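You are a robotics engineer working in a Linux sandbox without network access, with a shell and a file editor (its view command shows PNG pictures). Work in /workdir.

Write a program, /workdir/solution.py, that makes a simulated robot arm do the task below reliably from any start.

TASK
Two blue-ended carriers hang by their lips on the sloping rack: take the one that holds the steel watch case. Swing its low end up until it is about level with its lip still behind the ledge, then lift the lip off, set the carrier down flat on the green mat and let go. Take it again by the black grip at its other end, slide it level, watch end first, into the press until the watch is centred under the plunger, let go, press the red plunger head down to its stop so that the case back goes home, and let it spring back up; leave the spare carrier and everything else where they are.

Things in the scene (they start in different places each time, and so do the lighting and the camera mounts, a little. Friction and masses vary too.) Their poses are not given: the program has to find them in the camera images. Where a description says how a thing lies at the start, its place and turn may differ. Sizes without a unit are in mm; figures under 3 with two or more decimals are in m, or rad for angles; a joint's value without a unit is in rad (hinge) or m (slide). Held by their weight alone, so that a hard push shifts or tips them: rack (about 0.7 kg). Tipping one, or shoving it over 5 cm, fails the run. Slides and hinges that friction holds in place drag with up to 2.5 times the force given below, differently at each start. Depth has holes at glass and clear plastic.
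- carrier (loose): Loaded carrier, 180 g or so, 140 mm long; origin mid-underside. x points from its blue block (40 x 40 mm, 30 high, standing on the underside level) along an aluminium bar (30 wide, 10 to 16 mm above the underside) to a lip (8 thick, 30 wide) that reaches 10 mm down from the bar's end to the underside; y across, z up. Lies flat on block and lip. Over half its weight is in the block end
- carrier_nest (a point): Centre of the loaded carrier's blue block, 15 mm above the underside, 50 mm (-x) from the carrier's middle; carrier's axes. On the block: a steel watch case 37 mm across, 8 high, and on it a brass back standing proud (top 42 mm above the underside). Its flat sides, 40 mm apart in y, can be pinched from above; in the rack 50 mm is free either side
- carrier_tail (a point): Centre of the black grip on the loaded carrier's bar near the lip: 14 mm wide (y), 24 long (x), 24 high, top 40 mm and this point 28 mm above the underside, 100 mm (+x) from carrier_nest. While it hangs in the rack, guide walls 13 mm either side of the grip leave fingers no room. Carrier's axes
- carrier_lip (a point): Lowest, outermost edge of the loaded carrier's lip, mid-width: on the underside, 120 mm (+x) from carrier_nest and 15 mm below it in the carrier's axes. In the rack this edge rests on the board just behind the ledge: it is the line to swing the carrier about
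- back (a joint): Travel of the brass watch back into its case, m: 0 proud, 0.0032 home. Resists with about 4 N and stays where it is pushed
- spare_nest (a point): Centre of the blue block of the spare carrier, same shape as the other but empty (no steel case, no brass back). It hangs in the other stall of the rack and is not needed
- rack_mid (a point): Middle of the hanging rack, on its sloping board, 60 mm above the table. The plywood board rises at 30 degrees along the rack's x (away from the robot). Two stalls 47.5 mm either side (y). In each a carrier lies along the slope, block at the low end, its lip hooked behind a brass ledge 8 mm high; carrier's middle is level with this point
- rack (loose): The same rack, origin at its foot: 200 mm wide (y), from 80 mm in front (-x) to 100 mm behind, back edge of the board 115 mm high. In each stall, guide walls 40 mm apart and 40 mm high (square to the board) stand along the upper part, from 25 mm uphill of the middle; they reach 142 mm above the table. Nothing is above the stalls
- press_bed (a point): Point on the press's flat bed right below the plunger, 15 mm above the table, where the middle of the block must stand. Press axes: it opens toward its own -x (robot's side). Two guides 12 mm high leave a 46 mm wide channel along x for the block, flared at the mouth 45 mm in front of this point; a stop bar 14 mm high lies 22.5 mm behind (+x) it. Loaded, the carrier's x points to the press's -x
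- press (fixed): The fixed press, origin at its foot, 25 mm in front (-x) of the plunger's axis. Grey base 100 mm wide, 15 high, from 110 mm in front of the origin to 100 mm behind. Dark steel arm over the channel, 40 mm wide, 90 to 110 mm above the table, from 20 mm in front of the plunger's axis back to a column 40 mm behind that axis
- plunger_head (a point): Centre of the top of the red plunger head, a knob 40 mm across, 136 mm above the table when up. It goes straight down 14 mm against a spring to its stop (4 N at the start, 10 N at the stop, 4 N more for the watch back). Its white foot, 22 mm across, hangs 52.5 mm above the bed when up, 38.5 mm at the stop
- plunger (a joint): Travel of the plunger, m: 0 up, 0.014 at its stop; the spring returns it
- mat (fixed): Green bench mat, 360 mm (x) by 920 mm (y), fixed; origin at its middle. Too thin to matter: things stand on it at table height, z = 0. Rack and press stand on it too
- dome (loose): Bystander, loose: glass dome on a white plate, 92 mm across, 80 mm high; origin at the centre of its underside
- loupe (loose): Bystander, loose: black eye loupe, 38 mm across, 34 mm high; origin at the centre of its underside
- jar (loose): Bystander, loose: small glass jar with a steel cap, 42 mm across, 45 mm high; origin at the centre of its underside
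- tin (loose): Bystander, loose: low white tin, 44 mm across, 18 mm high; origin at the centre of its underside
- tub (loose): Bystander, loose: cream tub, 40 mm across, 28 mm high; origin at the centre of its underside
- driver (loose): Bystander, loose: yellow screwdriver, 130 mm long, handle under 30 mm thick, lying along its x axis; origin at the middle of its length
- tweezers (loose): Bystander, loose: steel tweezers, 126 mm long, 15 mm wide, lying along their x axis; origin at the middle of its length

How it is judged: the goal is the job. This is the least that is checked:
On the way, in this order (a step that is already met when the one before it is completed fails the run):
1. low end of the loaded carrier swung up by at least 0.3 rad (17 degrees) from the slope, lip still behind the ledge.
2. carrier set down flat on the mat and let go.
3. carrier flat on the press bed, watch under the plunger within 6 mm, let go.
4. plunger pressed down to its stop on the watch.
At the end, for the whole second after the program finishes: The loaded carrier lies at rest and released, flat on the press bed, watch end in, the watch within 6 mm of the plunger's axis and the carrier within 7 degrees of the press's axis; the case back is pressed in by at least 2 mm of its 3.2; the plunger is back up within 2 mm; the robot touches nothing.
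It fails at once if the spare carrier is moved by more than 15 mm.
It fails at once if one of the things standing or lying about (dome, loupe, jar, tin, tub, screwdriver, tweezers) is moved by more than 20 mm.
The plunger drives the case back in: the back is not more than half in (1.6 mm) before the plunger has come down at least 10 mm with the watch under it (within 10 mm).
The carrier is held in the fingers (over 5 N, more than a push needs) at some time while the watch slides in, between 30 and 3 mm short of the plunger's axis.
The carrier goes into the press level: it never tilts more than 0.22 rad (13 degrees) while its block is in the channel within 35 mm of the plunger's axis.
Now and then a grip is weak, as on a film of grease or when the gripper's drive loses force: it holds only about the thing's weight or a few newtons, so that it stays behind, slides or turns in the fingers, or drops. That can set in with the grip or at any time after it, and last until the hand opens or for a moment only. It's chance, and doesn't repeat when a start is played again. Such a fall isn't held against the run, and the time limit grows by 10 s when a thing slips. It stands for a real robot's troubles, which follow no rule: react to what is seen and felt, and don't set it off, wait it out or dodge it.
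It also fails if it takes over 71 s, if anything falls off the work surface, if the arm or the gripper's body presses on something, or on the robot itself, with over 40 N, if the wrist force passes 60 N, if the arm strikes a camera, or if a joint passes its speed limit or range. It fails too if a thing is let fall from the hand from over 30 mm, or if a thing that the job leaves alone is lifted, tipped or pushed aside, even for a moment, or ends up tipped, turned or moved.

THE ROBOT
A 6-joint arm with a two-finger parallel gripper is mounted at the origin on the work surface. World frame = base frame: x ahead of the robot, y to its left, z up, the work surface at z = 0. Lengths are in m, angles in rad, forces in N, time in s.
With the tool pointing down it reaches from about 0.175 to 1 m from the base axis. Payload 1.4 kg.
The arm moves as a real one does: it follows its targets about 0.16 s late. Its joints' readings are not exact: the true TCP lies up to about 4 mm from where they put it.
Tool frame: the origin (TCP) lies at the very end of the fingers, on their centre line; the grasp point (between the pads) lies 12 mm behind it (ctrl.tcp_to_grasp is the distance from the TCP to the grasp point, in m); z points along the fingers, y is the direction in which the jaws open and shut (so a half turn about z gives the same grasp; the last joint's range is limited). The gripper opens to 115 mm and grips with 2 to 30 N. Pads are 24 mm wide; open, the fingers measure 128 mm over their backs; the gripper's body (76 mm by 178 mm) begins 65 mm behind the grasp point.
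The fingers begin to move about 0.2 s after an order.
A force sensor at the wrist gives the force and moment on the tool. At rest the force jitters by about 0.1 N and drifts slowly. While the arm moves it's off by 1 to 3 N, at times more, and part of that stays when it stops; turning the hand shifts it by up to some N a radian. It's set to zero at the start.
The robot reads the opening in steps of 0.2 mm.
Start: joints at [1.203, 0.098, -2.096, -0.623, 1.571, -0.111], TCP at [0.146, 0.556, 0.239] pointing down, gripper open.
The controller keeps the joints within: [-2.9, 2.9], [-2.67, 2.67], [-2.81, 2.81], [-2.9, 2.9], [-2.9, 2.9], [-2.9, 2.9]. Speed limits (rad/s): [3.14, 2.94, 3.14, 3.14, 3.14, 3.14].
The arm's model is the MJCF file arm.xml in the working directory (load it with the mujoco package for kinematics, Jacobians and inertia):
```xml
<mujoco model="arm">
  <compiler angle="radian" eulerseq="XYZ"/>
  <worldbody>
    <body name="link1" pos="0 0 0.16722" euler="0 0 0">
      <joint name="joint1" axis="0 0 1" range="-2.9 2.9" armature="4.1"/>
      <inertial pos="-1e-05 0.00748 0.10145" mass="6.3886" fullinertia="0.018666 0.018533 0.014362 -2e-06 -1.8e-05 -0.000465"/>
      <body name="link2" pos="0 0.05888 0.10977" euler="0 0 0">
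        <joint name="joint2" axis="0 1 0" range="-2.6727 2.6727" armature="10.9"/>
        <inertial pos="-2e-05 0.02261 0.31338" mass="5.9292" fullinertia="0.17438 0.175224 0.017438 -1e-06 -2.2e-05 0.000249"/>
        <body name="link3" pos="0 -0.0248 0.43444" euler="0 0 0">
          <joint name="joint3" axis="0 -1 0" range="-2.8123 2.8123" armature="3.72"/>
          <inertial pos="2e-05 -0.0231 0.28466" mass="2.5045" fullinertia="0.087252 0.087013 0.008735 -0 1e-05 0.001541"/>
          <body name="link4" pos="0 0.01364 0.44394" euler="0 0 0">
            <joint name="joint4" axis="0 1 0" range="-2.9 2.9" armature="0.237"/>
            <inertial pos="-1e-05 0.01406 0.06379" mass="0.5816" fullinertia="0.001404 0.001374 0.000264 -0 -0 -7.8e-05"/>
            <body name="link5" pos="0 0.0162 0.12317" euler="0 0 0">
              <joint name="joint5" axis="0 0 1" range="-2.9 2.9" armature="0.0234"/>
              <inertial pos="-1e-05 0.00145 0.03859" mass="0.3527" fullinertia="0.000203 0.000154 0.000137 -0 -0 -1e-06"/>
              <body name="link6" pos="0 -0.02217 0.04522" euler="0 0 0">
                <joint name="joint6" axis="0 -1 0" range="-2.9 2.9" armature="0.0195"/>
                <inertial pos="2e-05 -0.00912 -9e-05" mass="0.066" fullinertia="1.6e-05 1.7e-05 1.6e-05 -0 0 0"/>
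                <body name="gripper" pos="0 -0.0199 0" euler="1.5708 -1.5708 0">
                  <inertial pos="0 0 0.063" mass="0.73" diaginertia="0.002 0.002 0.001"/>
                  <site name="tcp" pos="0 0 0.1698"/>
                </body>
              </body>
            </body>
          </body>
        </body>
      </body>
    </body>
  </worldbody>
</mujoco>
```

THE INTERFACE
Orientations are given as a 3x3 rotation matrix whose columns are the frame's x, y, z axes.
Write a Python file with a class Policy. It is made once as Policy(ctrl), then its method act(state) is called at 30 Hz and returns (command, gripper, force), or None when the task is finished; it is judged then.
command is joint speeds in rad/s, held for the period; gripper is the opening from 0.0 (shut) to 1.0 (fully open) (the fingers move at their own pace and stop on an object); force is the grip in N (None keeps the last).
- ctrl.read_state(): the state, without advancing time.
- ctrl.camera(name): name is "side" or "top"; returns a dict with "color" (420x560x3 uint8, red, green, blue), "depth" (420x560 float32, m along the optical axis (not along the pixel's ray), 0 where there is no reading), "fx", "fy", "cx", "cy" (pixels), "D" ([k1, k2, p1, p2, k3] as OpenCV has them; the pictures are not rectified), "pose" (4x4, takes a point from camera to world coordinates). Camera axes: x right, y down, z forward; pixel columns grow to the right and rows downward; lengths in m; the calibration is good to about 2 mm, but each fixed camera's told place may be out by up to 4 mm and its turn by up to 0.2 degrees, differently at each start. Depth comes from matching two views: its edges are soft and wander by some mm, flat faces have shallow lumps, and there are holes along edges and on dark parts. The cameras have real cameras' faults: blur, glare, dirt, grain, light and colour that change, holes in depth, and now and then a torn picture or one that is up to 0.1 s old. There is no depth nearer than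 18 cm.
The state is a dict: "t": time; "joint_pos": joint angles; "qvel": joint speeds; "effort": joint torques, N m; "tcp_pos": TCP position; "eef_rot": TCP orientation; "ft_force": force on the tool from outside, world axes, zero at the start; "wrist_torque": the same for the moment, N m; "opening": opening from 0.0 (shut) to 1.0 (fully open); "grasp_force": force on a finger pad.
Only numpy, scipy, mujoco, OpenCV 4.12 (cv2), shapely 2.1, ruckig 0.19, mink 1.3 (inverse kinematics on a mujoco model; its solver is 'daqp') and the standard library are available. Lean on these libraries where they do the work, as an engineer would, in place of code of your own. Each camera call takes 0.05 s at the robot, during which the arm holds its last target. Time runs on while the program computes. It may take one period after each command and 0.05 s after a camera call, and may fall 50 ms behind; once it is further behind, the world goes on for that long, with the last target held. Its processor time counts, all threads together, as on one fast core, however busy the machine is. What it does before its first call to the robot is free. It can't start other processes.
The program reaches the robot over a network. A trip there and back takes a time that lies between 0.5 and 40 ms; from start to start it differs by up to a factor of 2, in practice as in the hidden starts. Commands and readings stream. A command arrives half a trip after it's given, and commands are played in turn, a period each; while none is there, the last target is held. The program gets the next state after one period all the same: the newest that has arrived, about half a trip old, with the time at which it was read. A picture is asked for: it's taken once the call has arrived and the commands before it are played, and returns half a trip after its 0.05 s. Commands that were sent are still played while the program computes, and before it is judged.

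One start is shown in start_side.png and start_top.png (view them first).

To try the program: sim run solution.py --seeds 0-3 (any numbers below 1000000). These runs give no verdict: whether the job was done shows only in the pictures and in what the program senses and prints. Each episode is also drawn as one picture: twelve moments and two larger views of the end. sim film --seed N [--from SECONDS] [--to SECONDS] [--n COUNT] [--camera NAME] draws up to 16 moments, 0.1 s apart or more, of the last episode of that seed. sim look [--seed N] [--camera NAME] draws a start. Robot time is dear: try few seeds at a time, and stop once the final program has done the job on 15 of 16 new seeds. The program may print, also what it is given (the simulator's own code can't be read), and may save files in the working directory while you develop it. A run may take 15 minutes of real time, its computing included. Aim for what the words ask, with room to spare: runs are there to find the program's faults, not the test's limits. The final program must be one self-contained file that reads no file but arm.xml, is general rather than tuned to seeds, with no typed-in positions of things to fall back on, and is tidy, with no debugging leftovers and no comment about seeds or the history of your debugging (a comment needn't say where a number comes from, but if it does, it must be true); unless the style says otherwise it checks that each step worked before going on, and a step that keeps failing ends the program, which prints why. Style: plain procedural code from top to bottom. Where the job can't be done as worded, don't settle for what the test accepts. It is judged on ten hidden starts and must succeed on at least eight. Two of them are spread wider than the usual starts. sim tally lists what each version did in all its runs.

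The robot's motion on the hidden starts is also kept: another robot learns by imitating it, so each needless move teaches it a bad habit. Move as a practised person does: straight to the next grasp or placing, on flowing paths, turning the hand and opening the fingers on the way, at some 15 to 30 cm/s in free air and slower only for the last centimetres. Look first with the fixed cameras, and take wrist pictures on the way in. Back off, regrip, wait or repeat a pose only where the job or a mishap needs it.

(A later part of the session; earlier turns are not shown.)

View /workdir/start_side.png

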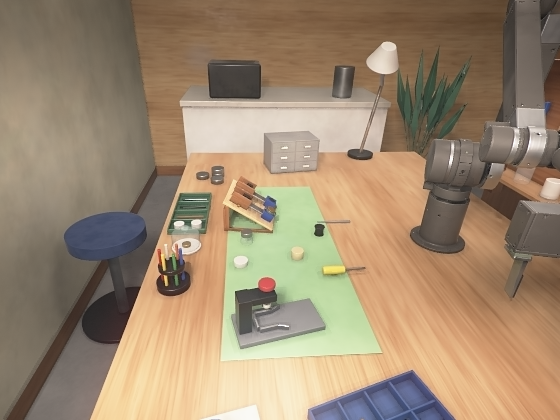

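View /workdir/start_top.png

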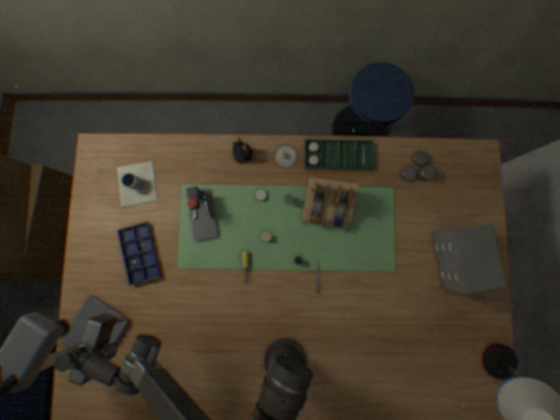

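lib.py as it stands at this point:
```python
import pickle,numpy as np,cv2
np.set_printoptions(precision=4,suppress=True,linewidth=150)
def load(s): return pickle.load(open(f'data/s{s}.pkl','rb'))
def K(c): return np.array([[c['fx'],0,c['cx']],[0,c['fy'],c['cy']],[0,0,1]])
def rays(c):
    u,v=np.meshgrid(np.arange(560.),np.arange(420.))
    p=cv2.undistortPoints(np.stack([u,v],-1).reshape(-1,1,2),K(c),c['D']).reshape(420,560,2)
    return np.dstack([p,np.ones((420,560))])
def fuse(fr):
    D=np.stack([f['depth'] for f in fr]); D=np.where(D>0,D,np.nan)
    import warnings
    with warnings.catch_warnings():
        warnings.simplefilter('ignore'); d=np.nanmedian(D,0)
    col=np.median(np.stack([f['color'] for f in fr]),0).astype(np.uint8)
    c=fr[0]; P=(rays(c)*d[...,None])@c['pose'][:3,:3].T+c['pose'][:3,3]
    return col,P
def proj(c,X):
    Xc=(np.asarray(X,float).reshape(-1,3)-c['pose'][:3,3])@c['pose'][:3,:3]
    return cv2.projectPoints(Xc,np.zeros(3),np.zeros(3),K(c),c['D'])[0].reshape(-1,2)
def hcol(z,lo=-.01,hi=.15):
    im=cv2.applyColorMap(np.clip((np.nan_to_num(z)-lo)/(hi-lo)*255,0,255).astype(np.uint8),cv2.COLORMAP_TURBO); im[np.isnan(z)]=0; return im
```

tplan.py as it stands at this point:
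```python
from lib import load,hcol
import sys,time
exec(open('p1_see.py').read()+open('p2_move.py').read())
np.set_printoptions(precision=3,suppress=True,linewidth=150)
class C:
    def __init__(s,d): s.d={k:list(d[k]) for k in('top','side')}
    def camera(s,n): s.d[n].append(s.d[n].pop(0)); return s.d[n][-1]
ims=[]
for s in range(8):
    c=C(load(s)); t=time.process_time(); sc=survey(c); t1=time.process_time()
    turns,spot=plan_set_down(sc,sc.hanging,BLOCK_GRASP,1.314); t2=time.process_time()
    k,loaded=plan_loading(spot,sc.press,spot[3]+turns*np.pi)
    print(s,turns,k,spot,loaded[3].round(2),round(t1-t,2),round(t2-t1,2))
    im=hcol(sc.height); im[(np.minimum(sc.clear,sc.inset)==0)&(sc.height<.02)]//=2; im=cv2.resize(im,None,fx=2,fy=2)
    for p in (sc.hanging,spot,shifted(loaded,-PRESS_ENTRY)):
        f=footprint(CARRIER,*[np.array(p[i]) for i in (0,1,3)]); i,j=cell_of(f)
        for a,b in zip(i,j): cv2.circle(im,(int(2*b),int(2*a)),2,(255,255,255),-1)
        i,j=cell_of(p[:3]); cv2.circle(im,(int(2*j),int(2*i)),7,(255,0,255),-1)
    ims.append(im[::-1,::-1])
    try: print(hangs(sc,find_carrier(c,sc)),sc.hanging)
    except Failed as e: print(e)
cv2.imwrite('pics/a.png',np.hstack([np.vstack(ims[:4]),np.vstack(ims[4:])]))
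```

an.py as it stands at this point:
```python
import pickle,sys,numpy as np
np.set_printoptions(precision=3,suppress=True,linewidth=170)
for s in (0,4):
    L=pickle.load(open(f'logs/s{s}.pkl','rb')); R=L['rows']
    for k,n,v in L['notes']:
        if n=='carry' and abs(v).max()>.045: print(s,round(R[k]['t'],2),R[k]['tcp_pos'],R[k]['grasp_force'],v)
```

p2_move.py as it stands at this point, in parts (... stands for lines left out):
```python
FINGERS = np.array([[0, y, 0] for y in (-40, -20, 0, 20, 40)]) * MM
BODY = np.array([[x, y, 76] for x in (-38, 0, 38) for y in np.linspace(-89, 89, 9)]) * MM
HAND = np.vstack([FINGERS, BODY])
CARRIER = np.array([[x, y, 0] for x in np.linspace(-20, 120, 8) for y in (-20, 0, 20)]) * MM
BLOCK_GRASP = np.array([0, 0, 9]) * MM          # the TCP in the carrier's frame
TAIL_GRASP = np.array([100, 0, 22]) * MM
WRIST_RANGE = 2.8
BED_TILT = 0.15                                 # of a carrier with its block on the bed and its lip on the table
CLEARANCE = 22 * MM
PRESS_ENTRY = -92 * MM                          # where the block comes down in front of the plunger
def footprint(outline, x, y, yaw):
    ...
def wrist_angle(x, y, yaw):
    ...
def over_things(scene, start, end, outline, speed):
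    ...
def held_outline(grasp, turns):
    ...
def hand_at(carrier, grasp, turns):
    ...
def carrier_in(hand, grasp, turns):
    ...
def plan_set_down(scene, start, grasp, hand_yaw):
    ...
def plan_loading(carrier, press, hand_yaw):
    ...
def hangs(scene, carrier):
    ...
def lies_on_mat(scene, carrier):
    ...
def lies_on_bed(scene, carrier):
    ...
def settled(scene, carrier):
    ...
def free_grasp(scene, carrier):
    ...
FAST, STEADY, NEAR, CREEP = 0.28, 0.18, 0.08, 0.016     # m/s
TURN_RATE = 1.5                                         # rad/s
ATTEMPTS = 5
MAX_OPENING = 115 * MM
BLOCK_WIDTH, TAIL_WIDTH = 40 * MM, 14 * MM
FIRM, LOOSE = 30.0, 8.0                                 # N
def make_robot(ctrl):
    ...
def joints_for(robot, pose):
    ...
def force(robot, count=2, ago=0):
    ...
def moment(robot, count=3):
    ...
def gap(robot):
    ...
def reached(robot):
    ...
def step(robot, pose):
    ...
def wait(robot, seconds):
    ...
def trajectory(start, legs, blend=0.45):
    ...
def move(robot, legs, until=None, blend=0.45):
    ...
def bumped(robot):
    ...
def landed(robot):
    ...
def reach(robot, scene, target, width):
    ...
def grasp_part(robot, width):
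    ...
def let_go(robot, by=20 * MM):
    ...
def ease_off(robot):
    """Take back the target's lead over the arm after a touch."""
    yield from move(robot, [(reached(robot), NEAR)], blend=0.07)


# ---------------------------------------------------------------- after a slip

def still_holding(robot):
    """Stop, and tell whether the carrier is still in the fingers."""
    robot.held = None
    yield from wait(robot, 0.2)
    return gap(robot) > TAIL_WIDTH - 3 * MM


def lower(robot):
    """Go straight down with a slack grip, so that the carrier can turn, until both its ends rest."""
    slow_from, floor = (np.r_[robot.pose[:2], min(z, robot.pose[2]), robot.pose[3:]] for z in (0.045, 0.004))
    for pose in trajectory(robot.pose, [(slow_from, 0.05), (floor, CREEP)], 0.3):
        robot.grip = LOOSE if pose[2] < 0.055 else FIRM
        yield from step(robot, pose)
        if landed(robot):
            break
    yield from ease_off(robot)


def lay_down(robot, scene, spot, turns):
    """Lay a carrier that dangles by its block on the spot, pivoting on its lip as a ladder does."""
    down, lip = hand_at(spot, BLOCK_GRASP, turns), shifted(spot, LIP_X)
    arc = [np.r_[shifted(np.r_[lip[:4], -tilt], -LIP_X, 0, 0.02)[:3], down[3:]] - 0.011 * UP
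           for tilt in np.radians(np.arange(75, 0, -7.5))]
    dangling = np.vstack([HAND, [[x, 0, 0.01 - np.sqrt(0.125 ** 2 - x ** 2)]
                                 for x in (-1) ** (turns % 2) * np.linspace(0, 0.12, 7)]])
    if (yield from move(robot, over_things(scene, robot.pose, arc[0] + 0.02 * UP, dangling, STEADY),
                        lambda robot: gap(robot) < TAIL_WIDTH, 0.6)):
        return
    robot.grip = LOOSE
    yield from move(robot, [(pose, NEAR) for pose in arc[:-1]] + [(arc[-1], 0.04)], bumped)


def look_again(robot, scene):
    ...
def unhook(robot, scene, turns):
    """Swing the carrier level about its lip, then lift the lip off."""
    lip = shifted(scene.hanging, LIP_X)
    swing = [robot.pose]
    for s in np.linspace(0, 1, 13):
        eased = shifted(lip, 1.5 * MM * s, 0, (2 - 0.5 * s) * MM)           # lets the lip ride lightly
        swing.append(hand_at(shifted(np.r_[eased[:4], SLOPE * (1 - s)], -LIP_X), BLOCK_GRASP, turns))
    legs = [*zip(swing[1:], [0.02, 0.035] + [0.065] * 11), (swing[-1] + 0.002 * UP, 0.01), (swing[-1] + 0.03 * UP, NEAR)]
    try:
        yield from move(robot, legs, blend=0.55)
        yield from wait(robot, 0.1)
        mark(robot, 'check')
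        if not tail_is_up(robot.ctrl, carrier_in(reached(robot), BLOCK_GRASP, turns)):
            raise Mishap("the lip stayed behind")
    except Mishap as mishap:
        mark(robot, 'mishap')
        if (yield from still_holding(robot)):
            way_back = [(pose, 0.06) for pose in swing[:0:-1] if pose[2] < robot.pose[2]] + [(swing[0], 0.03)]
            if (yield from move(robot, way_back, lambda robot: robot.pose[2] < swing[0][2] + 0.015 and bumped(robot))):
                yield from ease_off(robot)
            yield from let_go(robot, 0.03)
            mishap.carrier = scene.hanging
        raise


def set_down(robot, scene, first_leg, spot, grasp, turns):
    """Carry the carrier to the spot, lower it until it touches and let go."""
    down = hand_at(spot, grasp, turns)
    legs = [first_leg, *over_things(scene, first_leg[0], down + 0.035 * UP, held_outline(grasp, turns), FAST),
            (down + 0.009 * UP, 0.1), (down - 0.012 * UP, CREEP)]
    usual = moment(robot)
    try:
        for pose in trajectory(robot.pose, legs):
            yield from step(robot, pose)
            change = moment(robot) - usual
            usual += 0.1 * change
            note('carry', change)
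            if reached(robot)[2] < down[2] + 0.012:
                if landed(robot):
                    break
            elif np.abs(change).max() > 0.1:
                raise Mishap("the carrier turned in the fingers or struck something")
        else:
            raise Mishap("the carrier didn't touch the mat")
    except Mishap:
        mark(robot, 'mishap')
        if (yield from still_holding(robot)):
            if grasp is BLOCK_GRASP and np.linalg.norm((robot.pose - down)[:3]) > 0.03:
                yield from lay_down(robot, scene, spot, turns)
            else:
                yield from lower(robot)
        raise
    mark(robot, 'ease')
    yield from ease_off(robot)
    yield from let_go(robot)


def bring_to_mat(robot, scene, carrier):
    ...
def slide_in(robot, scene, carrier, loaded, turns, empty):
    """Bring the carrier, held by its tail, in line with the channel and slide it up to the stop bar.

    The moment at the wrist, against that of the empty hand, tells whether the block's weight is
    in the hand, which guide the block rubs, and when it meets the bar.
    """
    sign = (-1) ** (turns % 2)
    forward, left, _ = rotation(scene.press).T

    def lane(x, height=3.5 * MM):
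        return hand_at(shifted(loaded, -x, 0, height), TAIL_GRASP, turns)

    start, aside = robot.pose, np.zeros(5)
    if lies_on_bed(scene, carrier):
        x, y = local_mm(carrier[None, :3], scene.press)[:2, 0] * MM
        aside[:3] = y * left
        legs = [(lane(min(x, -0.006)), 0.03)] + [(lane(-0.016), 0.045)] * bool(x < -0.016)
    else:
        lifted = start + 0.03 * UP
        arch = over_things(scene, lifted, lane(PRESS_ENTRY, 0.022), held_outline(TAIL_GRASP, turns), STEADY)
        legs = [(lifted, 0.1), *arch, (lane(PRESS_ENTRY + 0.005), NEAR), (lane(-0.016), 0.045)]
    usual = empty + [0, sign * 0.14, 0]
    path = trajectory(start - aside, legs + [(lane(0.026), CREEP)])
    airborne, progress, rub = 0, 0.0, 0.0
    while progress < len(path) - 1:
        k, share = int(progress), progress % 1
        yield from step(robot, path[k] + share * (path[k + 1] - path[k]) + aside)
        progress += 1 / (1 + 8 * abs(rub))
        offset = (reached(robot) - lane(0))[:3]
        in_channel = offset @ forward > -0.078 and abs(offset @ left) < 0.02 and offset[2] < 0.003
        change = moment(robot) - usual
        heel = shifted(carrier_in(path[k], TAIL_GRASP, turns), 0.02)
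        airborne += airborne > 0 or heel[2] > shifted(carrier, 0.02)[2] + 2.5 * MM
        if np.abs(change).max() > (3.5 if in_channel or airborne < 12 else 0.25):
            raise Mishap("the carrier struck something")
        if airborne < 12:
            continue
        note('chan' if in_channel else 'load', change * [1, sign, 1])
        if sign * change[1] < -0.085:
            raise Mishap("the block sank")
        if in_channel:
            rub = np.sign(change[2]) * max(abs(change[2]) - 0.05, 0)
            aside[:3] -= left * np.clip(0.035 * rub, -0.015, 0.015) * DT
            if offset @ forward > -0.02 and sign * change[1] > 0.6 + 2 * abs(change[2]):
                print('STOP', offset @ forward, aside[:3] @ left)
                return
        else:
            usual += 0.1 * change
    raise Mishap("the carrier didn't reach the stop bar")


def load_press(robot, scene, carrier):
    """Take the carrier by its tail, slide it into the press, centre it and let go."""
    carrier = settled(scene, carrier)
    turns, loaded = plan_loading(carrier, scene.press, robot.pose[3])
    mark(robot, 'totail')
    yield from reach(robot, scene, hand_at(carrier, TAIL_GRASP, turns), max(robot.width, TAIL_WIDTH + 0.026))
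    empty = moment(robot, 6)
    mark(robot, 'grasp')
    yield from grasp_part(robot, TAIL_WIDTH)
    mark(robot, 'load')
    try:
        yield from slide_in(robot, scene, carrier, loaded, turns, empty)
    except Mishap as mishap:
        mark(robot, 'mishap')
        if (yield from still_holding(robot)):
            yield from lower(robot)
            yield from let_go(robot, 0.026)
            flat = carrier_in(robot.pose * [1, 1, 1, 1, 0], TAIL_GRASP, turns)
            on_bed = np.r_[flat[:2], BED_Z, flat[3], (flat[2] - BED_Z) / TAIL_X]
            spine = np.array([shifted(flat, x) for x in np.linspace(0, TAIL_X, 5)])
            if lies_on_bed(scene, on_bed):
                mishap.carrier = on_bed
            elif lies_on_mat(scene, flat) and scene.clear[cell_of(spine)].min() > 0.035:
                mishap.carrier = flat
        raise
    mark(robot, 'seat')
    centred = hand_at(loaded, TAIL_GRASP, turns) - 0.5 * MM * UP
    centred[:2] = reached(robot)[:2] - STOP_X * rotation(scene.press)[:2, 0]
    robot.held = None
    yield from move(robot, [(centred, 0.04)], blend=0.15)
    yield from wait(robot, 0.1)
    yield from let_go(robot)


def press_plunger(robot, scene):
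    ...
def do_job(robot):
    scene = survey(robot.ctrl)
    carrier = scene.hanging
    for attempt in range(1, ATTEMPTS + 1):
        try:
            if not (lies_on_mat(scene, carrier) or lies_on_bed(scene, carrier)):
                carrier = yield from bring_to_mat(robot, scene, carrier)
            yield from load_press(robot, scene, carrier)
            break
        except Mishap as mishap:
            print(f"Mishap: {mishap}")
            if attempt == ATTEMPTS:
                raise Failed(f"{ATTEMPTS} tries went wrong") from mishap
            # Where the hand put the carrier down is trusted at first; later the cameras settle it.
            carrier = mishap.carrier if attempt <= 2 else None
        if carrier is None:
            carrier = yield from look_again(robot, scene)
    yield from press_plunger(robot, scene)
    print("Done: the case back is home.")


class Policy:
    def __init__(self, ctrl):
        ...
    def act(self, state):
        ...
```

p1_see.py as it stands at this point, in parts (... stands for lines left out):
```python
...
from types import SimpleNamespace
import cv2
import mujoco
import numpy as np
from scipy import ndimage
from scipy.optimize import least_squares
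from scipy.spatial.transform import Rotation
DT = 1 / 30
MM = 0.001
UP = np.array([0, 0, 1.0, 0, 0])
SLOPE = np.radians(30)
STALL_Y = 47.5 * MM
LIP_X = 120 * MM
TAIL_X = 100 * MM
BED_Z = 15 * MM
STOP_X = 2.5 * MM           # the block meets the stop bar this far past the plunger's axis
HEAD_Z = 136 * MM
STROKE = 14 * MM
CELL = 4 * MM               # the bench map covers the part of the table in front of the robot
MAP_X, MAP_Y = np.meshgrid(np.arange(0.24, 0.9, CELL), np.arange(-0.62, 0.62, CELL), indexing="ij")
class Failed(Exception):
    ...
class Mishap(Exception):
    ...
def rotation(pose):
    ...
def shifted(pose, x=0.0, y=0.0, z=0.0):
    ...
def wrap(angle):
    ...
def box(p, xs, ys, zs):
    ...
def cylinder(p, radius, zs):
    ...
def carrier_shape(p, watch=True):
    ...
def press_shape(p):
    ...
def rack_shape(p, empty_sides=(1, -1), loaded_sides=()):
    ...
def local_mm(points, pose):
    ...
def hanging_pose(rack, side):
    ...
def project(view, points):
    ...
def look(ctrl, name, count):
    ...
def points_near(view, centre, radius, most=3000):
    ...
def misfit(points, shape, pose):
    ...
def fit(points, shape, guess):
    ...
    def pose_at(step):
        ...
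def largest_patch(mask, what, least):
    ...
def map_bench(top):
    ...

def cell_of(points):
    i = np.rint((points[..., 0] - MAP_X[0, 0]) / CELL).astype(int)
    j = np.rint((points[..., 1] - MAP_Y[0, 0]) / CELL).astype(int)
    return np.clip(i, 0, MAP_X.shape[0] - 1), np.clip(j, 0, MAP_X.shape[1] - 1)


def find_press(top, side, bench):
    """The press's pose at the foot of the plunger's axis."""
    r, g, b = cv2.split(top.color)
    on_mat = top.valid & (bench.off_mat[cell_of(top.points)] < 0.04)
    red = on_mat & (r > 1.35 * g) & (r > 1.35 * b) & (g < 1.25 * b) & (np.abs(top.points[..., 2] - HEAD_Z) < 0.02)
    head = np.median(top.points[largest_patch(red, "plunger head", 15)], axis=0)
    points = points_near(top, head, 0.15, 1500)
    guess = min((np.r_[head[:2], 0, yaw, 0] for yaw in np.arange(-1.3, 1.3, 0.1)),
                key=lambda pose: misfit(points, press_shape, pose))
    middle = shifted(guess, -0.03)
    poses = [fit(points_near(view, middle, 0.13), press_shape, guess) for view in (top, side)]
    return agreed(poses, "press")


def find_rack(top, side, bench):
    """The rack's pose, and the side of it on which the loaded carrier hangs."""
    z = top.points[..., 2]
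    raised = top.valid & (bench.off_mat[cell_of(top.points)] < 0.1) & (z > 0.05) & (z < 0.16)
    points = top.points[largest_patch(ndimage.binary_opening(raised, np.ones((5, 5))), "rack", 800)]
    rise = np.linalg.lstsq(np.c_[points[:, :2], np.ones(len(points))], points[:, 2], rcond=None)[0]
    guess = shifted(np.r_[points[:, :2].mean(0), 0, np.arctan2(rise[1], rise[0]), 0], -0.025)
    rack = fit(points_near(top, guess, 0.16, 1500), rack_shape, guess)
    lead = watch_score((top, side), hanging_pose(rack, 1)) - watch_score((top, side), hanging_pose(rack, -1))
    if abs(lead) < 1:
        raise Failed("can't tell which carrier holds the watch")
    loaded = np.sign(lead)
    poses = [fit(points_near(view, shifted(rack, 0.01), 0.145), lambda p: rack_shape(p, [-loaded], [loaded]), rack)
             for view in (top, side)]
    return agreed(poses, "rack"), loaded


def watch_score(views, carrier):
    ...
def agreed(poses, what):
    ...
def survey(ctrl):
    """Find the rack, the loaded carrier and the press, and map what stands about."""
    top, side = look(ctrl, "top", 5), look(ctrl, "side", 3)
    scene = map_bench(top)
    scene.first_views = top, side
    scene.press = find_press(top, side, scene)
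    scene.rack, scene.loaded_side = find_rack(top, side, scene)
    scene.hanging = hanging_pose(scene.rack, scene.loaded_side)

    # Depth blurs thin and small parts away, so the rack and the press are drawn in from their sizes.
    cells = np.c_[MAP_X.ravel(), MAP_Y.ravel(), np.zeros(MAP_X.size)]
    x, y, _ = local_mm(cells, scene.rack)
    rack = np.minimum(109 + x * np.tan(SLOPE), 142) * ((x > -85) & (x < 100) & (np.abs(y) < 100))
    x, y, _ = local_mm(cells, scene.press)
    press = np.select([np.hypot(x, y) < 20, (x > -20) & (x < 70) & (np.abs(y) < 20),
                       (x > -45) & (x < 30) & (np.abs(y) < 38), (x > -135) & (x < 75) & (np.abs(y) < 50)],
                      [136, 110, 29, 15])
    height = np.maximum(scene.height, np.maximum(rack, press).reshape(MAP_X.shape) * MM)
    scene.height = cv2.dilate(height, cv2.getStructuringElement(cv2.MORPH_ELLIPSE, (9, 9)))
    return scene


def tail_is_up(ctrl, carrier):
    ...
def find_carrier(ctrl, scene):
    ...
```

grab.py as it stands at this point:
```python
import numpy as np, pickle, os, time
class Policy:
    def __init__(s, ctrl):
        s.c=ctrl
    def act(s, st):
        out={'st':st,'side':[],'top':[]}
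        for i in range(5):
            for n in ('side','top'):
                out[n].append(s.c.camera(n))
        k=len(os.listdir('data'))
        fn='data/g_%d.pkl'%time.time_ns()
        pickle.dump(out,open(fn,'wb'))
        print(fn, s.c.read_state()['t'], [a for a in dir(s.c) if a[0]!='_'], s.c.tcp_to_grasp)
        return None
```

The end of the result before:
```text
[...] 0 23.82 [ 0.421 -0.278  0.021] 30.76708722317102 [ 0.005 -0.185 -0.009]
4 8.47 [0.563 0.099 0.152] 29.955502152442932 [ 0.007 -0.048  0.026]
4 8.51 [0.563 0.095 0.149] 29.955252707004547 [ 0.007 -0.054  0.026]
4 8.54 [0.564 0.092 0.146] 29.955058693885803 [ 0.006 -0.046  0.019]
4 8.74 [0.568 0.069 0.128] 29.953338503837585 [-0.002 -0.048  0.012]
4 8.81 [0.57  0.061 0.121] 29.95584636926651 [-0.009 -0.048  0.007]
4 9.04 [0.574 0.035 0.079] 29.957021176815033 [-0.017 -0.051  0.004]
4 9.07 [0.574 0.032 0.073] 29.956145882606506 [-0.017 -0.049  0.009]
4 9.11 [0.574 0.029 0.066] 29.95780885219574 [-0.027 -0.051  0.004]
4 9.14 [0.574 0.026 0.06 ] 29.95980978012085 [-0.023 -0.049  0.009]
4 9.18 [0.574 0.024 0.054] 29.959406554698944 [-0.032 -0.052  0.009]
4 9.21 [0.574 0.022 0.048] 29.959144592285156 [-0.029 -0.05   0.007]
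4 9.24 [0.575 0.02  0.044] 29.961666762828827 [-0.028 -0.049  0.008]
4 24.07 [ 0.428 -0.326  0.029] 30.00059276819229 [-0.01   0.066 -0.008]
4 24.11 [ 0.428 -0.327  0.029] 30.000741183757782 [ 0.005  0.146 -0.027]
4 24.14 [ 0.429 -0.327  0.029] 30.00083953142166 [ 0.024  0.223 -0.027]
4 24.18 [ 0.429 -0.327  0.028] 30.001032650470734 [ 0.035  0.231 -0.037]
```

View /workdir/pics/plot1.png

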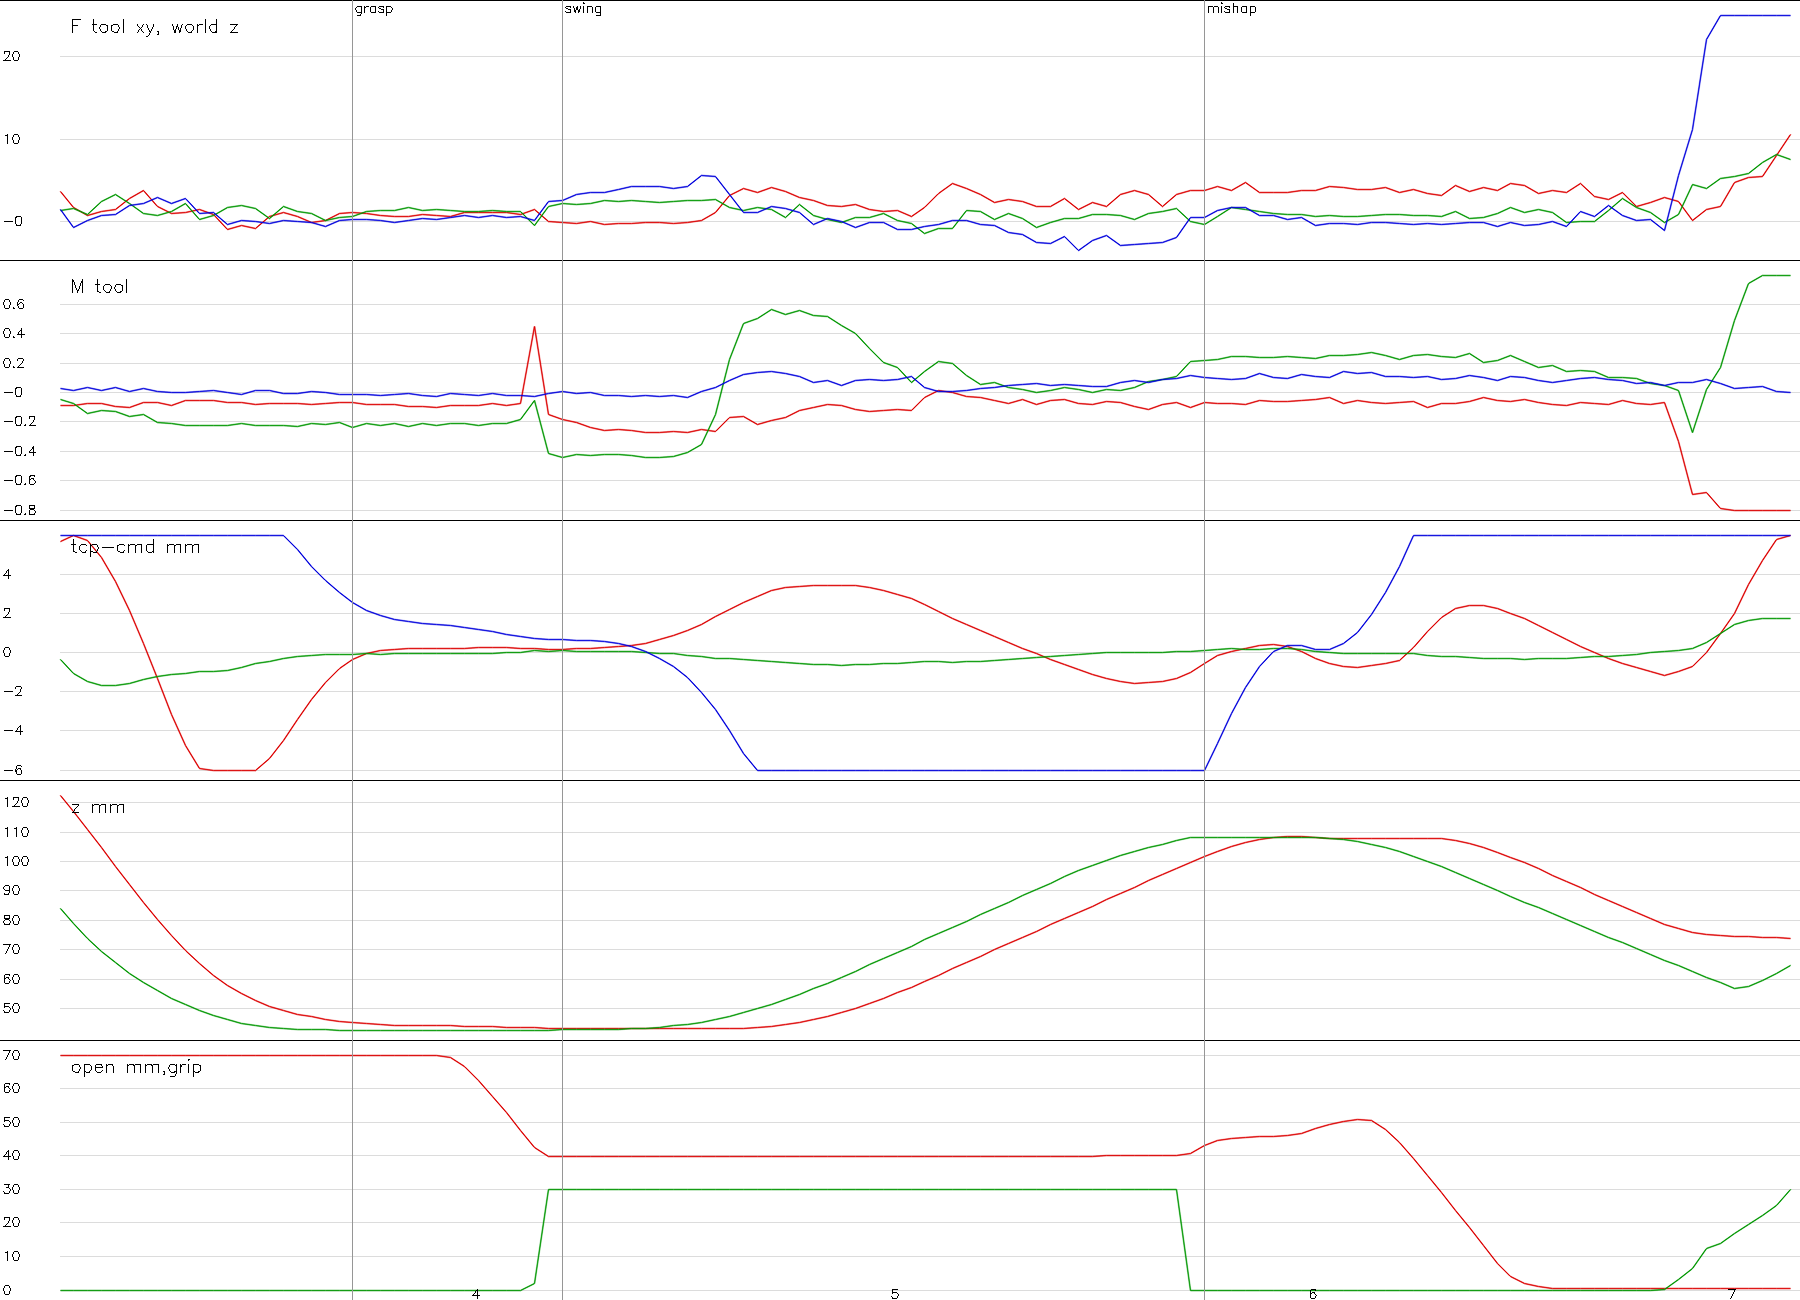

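```bash
cd /workdir; cat > an.py <<'E'
import pickle,sys,numpy as np
exec(open('p1_see.py').read()+open('p2_move.py').read())
np.set_printoptions(precision=3,suppress=True,linewidth=190)
for s in (0,1,2,3,4,6,7):
    L=pickle.load(open(f'logs/s{s}.pkl','rb')); R=L['rows']; mk=L['marks']
    k0=[k for n,k in mk if n=='swing'][0]; o=[]; r=R[k0]; l0=r['tcp_pos']+r['eef_rot']@[.12*(-1 if s==7 else 1),0,.009]; n=-r['eef_rot'][:,2]
    for k in range(k0,k0+66,4):
        r=R[k]; lip=r['tcp_pos']+r['eef_rot']@[.12*(-1 if s==7 else 1),0,.009]; o.append('%d:%.1f'%(abs(np.degrees(np.arcsin(r['eef_rot'][2,0]))),(lip-l0)@n*1e3))
    print(s,*o)
    M={k:moment(SimpleNamespace(history=R[:k+1])) for k in range(10,len(R))}
    for i,(nm,k) in enumerate(mk[:-1]):
        if nm in('carry','load'):
            e=mk[i+1][1]; slip=mk[i+1][0]=='mishap'
            ks=[j for j in range(k+(22 if nm=='load' else 5),e-(6 if slip else 12)) if R[j]['tcp_pos'][2]>.043]
            if ks: print('     ',nm,np.abs([M[j]-M[j-4] for j in ks]).max(0),'slip:' if slip else '',np.abs([M[j]-M[j-4] for j in range(e-3,e+3)]).max(0) if slip else '')
E
python an.py
```

```text
0 30:0.0 30:0.0 30:0.0 29:-0.2 29:-0.4 26:-0.1 23:-0.1 19:0.0 15:0.0 11:0.0 7:0.1 3:0.7 1:1.9 0:4.1 0:9.3 0:17.6 0:24.5
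      carry [0.053 0.046 0.026]  
      load [0.013 0.022 0.019] slip: [0.029 0.287 0.02 ]
      carry [0.026 0.011 0.024]  
      load [0.019 0.022 0.02 ]  
1 30:0.0 30:0.0 30:0.0 29:-0.2 28:-0.9 26:-0.6 23:-0.4 19:-0.1 15:0.1 11:0.1 7:0.2 3:0.8 1:1.9 0:4.3 0:9.5 0:17.9 0:24.6
      carry [0.024 0.016 0.019]  
      load [0.024 0.019 0.028]  
2 30:0.0 30:0.0 30:0.0 29:-0.3 28:-1.1 26:-1.0 23:-0.9 19:-0.3 15:0.1 11:0.1 7:0.2 3:0.9 1:2.2 0:4.4 0:9.6 0:17.9 0:24.6
      carry [0.027 0.017 0.027]  
      load [0.014 0.016 0.021]  
3 30:0.0 30:0.0 30:0.0 29:-0.2 29:-0.8 26:-0.7 23:-0.6 19:-0.1 15:0.1 11:0.1 7:0.1 3:0.7 1:2.0 0:4.0 0:9.1 0:17.4 0:24.3
      carry [0.022 0.02  0.019]  
      load [0.022 0.019 0.009] slip: [0.054 0.202 0.021]
      load [0.033 0.018 0.028]  
4 30:0.0 30:0.0 30:0.0 29:-0.2 29:-0.5 26:-0.3 23:-0.2 19:0.3 15:0.4 11:0.3 7:0.4 3:0.9 1:2.1 0:4.3 0:9.3 0:17.5 0:24.4
      carry [0.029 0.037 0.029]  
      load [0.035 0.03  0.015] slip: [0.08  0.193 0.025]
      carry [0.027 0.034 0.016]  
      load [0.016 0.025 0.023]  
6 30:0.0 30:0.0 30:0.0 29:-0.3 28:-0.5 26:-0.1 23:0.0 19:0.3 15:0.4 11:0.4 7:0.4 3:0.9 1:2.1 0:4.4 0:9.7 0:18.0 0:24.7
      carry [0.018 0.033 0.032] slip: [0.049 0.067 0.02 ]
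      load [0.029 0.027 0.046]  
7 30:0.0 30:0.0 30:0.0 29:-0.3 29:-0.5 26:-0.4 23:-0.3 19:0.1 15:0.2 11:0.2 7:0.2 3:0.7 1:1.9 0:4.0 0:9.2 0:17.4 0:24.3
      carry [0.034 0.026 0.019]  
      load [0.021 0.035 0.024] slip: [0.032 0.133 0.02 ]
```

```bash
cd /workdir; python - <<'E'
s=open('p2_move.py').read()
def sub(a,b,n=1):
    global s
    assert s.count(a)==n,(a,s.count(a)); s=s.replace(a,b)
def between(a,b,new):
    global s
    i=s.index(a); j=s.index(b,i); s=s[:i]+new+s[j:]
sub("(2 - 0.5 * s) * MM)           #","(3.2 - 1.7 * s) * MM)         #")
sub("zip(swing[1:], [0.02,","zip(swing[1:], [0.025,")
between("def still_holding","def lower",'''def still_holding(robot):
    """Stop, let the fingers settle, and tell whether the carrier is still between them."""
    robot.held = None
    for _ in range(8):
        before = gap(robot)
        yield from wait(robot, 0.17)
        if abs(gap(robot) - before) < MM and (robot.history[-1]["grasp_force"] > 0.1 or gap(robot) < 3 * MM):
            break
    return not lost(robot)


def lost(robot):
    return gap(robot) < TAIL_WIDTH - 3 * MM


''')
sub("over_things(scene, robot.pose, arc[0] + 0.02 * UP, dangling, STEADY),\n                        lambda robot: gap(robot) < TAIL_WIDTH, 0.6)):","over_things(scene, robot.pose, arc[0] + 0.02 * UP, dangling, STEADY), lost, 0.6)):")
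sub("[(arc[-1], 0.04)], bumped)","[(arc[-1], 0.04)], lost_or_bumped)")
sub("def lower(robot):",'''def lost_or_bumped(robot):
    return lost(robot) or bumped(robot)


def lower(robot):''')
sub("        if landed(robot):\n            break\n    yield from ease_off","        if landed(robot) or lost(robot):\n            break\n    yield from ease_off")
between("            if (yield from move(robot, way_back","        raise\n",'''            if (yield from move(robot, way_back, lost_or_bumped)):
                yield from ease_off(robot)
            else:
                yield from let_go(robot, 0.03)
                mishap.carrier = scene.hanging
''')
sub("for pose in swing[:0:-1] if pose[2] < robot.pose[2]] + [(swing[0], 0.03)]","for pose in swing[:3:-1] if pose[2] < robot.pose[2]] + [(swing[0], 0.03)]")
sub("    usual = moment(robot)\n","    moments = [moment(robot)] * 4\n")
sub('''            change = moment(robot) - usual
            usual += 0.1 * change
''','''            moments.append(moment(robot))
            change = moments[-1] - moments[-5]
''')
sub("np.abs(change).max() > 0.1:","np.abs(change).max() > 0.09:")
sub("    usual = empty + [0, sign * 0.14, 0]\n","    moments = [empty + [0, sign * 0.14, 0]] * 4\n")
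sub("change = moment(robot) - usual","change = moment(robot) - (np.mean(moments[-4:], axis=0) if in_channel else moments[-4])")
sub("            usual += 0.1 * change","            moments.append(moment(robot))")
sub("< -0.085:","< -0.08:")
sub('''    scene = survey(robot.ctrl)
''','''    for attempt in range(1, ATTEMPTS + 1):
        try:
            scene = survey(robot.ctrl)
            break
        except Failed:
            if attempt == ATTEMPTS:
                raise
''')
sub('''            yield from lower(robot)
            yield from let_go(robot, 0.026)
''','''            yield from lower(robot)
        if not lost(robot):
            yield from let_go(robot, 0.026)
''')
open('p2_move.py','w').write(s)
s=open('p1_see.py').read()
between("def find_press","    head = np",'''def find_press(top, side, scene):
    """The press's pose at the foot of the plunger's axis."""
    from_rack = np.linalg.norm(top.points[..., :2] - scene.rack[:2], axis=-1)
    high = top.valid & (scene.off_mat[cell_of(top.points)] < 0.04) & (from_rack > 0.16)
    high &= np.abs(top.points[..., 2] - HEAD_Z) < 0.014
''')
sub('largest_patch(red,','largest_patch(high,')
s=s.replace("def find_rack(top, side, bench)","def find_rack(top, side, scene)").replace("bench.off_mat","scene.off_mat")
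sub('''    scene.press = find_press(top, side, scene)
    scene.rack, scene.loaded_side = find_rack(top, side, scene)
''','''    scene.rack, scene.loaded_side = find_rack(top, side, scene)
    scene.press = find_press(top, side, scene)
''')
open('p1_see.py','w').write(s)
E
sed -i 's/for i in range(5)/for i in range(5)/' grab.py; sim run grab.py --seeds 100-123 > g.txt; awk '/^seed/{s=$2; sub(":","",s)} /data\/g_/{system("mv " $1 " data/s" s ".pkl")}' g.txt
cat > tplan.py <<'E'
from lib import load,hcol
import sys,time
exec(open('p1_see.py').read()+open('p2_move.py').read())
np.set_printoptions(precision=3,suppress=True,linewidth=190)
class C:
    def __init__(s,d): s.d={k:list(d[k]) for k in('top','side')}
    def camera(s,n): s.d[n].append(s.d[n].pop(0)); return s.d[n][-1]
_a=agreed; D=[]
def agreed(p,w): D.append(((p[0]-p[1])[[0,1,3]]*1e3).round().astype(int)); return _a(p,w)
ims=[]
for s in range(100,124):
    c=C(load(s)); D.clear()
    try:
        sc=survey(c); turns,spot=plan_set_down(sc,sc.hanging,BLOCK_GRASP,1.314)
    except Failed as e: print(s,e,D); ims.append(ims[-1]*0); continue
    k,loaded=plan_loading(spot,sc.press,spot[3]+turns*np.pi)
    top=sc.first_views[0]; r,g,b=cv2.split(top.color+1); m=top.valid&(sc.inset[cell_of(top.points)]>.02)&(sc.clear[cell_of(top.points)]>.01)
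    lead=watch_score(sc.first_views,sc.hanging)-watch_score(sc.first_views,hanging_pose(sc.rack,-sc.loaded_side))
    room=sc.clear[cell_of(np.array([shifted(spot,x) for x in np.linspace(0,.105,6)]))].min()
    print(s,turns,k,'rack',sc.rack[[0,1,3]],'press',sc.press[[0,1,3]],*D,'lead %.1f green %.2f room %.3f'%(lead,np.median(np.log(g/np.maximum(r,b))[m]),room))
    px=project(top,np.dstack([MAP_X,MAP_Y,0*MAP_X])); im=cv2.remap(top.color,px,None,cv2.INTER_LINEAR)[...,::-1].astype(np.uint8); im[(sc.clear==0),2]=255; im=cv2.resize(im,None,fx=2,fy=2)
    for p in (sc.hanging,spot,shifted(loaded,-PRESS_ENTRY)):
        f=footprint(CARRIER,*[np.array(p[i]) for i in (0,1,3)]); i,j=cell_of(f)
        for a,b in zip(i,j): cv2.circle(im,(int(2*b),int(2*a)),1,(255,255,255),-1)
        i,j=cell_of(p[:3]); cv2.circle(im,(int(2*j),int(2*i)),5,(255,0,0),-1)
    ims.append(im[::-1,::-1][40:300,60:560])
cv2.imwrite('pics/a.png',np.vstack([np.hstack(ims[i:i+4]) for i in range(0,24,4)]))
E
OMP_NUM_THREADS=1 python tplan.py
```

View /workdir/pics/a.png

```text
100 0 0 rack [ 0.518  0.341 -0.226] press [ 0.585 -0.374  0.25 ] [-2  0  0] [-4  3 13] lead 5.8 green 0.17 room 0.072
101 0 0 rack [ 0.456 -0.222  0.058] press [ 0.514  0.377 -0.072] [ -1   3 -11] [ 2  4 -3] lead 4.5 green 0.18 room 0.078
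102 0 0 rack [ 0.543  0.372 -0.097] press [ 0.51  -0.359  0.044] [1 6 9] [  5   4 -51] lead 5.0 green 0.20 room 0.076
103 -1 -1 rack [ 0.514 -0.191  0.185] press [0.523 0.273 0.102] [  0   4 -33] [  3   9 -32] lead 4.4 green 0.13 room 0.052
104 0 0 rack [ 0.567  0.232 -0.   ] press [ 0.564 -0.175 -0.051] [ -1  -1 -14] [ -1  -3 -36] lead 6.1 green 0.17 room 0.064
105 0 0 rack [0.582 0.304 0.005] press [ 0.536 -0.202  0.044] [ 5  5 -7] [  5   3 -31] lead 3.8 green 0.21 room 0.074
106 0 0 rack [ 0.584  0.335 -0.015] press [ 0.589 -0.338  0.316] [ 3 -6 11] [  5  -7 -32] lead 6.1 green 0.19 room 0.074
107 0 0 rack [0.557 0.223 0.122] press [ 0.522 -0.225  0.3  ] [ -3   1 -12] [2 0 1] lead 6.0 green 0.18 room 0.072
108 0 0 rack [ 0.499  0.375 -0.063] press [ 0.534 -0.41   0.259] [-4 -2 10] [  3   1 -14] lead 5.5 green 0.19 room 0.074
109 0 0 rack [ 0.523 -0.264 -0.092] press [0.561 0.364 0.003] [  3 -11  38] [ -1 -10 -26] lead 4.4 green 0.14 room 0.081
110 -1 -1 rack [ 0.467 -0.259  0.006] press [0.666 0.241 0.123] [-8 -1  3] [ -8   1 -14] lead 5.2 green 0.16 room 0.074
111 0 0 rack [0.548 0.159 0.082] press [ 0.661 -0.242  0.274] [-1 -3 -1] [ -1  -4 -24] lead 6.0 green 0.16 room 0.075
112 0 0 rack [ 0.55   0.289 -0.245] press [ 0.626 -0.328 -0.129] [ 0  7 -8] [ 4  7 -1] lead 4.9 green 0.18 room 0.072
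113 0 0 rack [0.519 0.356 0.059] press [ 0.494 -0.205 -0.2  ] [  0   5 -22] [  1   5 -21] lead 5.9 green 0.17 room 0.077
114 0 0 rack [ 0.535 -0.344  0.118] press [0.607 0.372 0.017] [ -7  -3 -30] [-2  0 -6] lead 6.0 green 0.18 room 0.072
115 0 0 rack [ 0.476 -0.25   0.169] press [ 0.503  0.243 -0.054] [-9  3 -2] [ -7   5 -21] lead 3.6 green 0.16 room 0.072
116 0 0 rack [ 0.543  0.259 -0.132] press [ 0.538 -0.345 -0.27 ] [ -2   1 -21] [ -6  -7 -20] lead 3.5 green 0.14 room 0.072
117 0 0 rack [ 0.48   0.413 -0.031] press [ 0.484 -0.19  -0.217] [  0   5 -12] [ 1  9 -5] lead 6.4 green 0.24 room 0.072
118 0 1 rack [ 0.541 -0.216 -0.148] press [0.582 0.333 0.248] [-1 -3 18] [  1   4 -45] lead 5.0 green 0.09 room 0.074
119 0 0 rack [ 0.566  0.413 -0.188] press [ 0.558 -0.335 -0.297] [ 0  3 -8] [0 2 7] lead 5.1 green 0.16 room 0.080
120 0 0 rack [0.563 0.224 0.08 ] press [ 0.502 -0.196 -0.058] [ -3  -2 -15] [-2 -4  2] lead 5.1 green 0.23 room 0.079
121 0 0 rack [0.537 0.342 0.036] press [ 0.525 -0.308 -0.047] [-11  -7 -10] [ -9  -5 -37] lead 5.3 green 0.18 room 0.077
122 0 0 rack [ 0.532  0.358 -0.135] press [ 0.535 -0.378 -0.25 ] [-3  3 10] [-5  7 -5] lead 5.6 green 0.20 room 0.074
123 0 0 rack [ 0.533 -0.245 -0.169] press [ 0.627  0.245 -0.135] [ 5  5 27] [  5   4 -27] lead 4.3 green 0.24 room 0.068
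```

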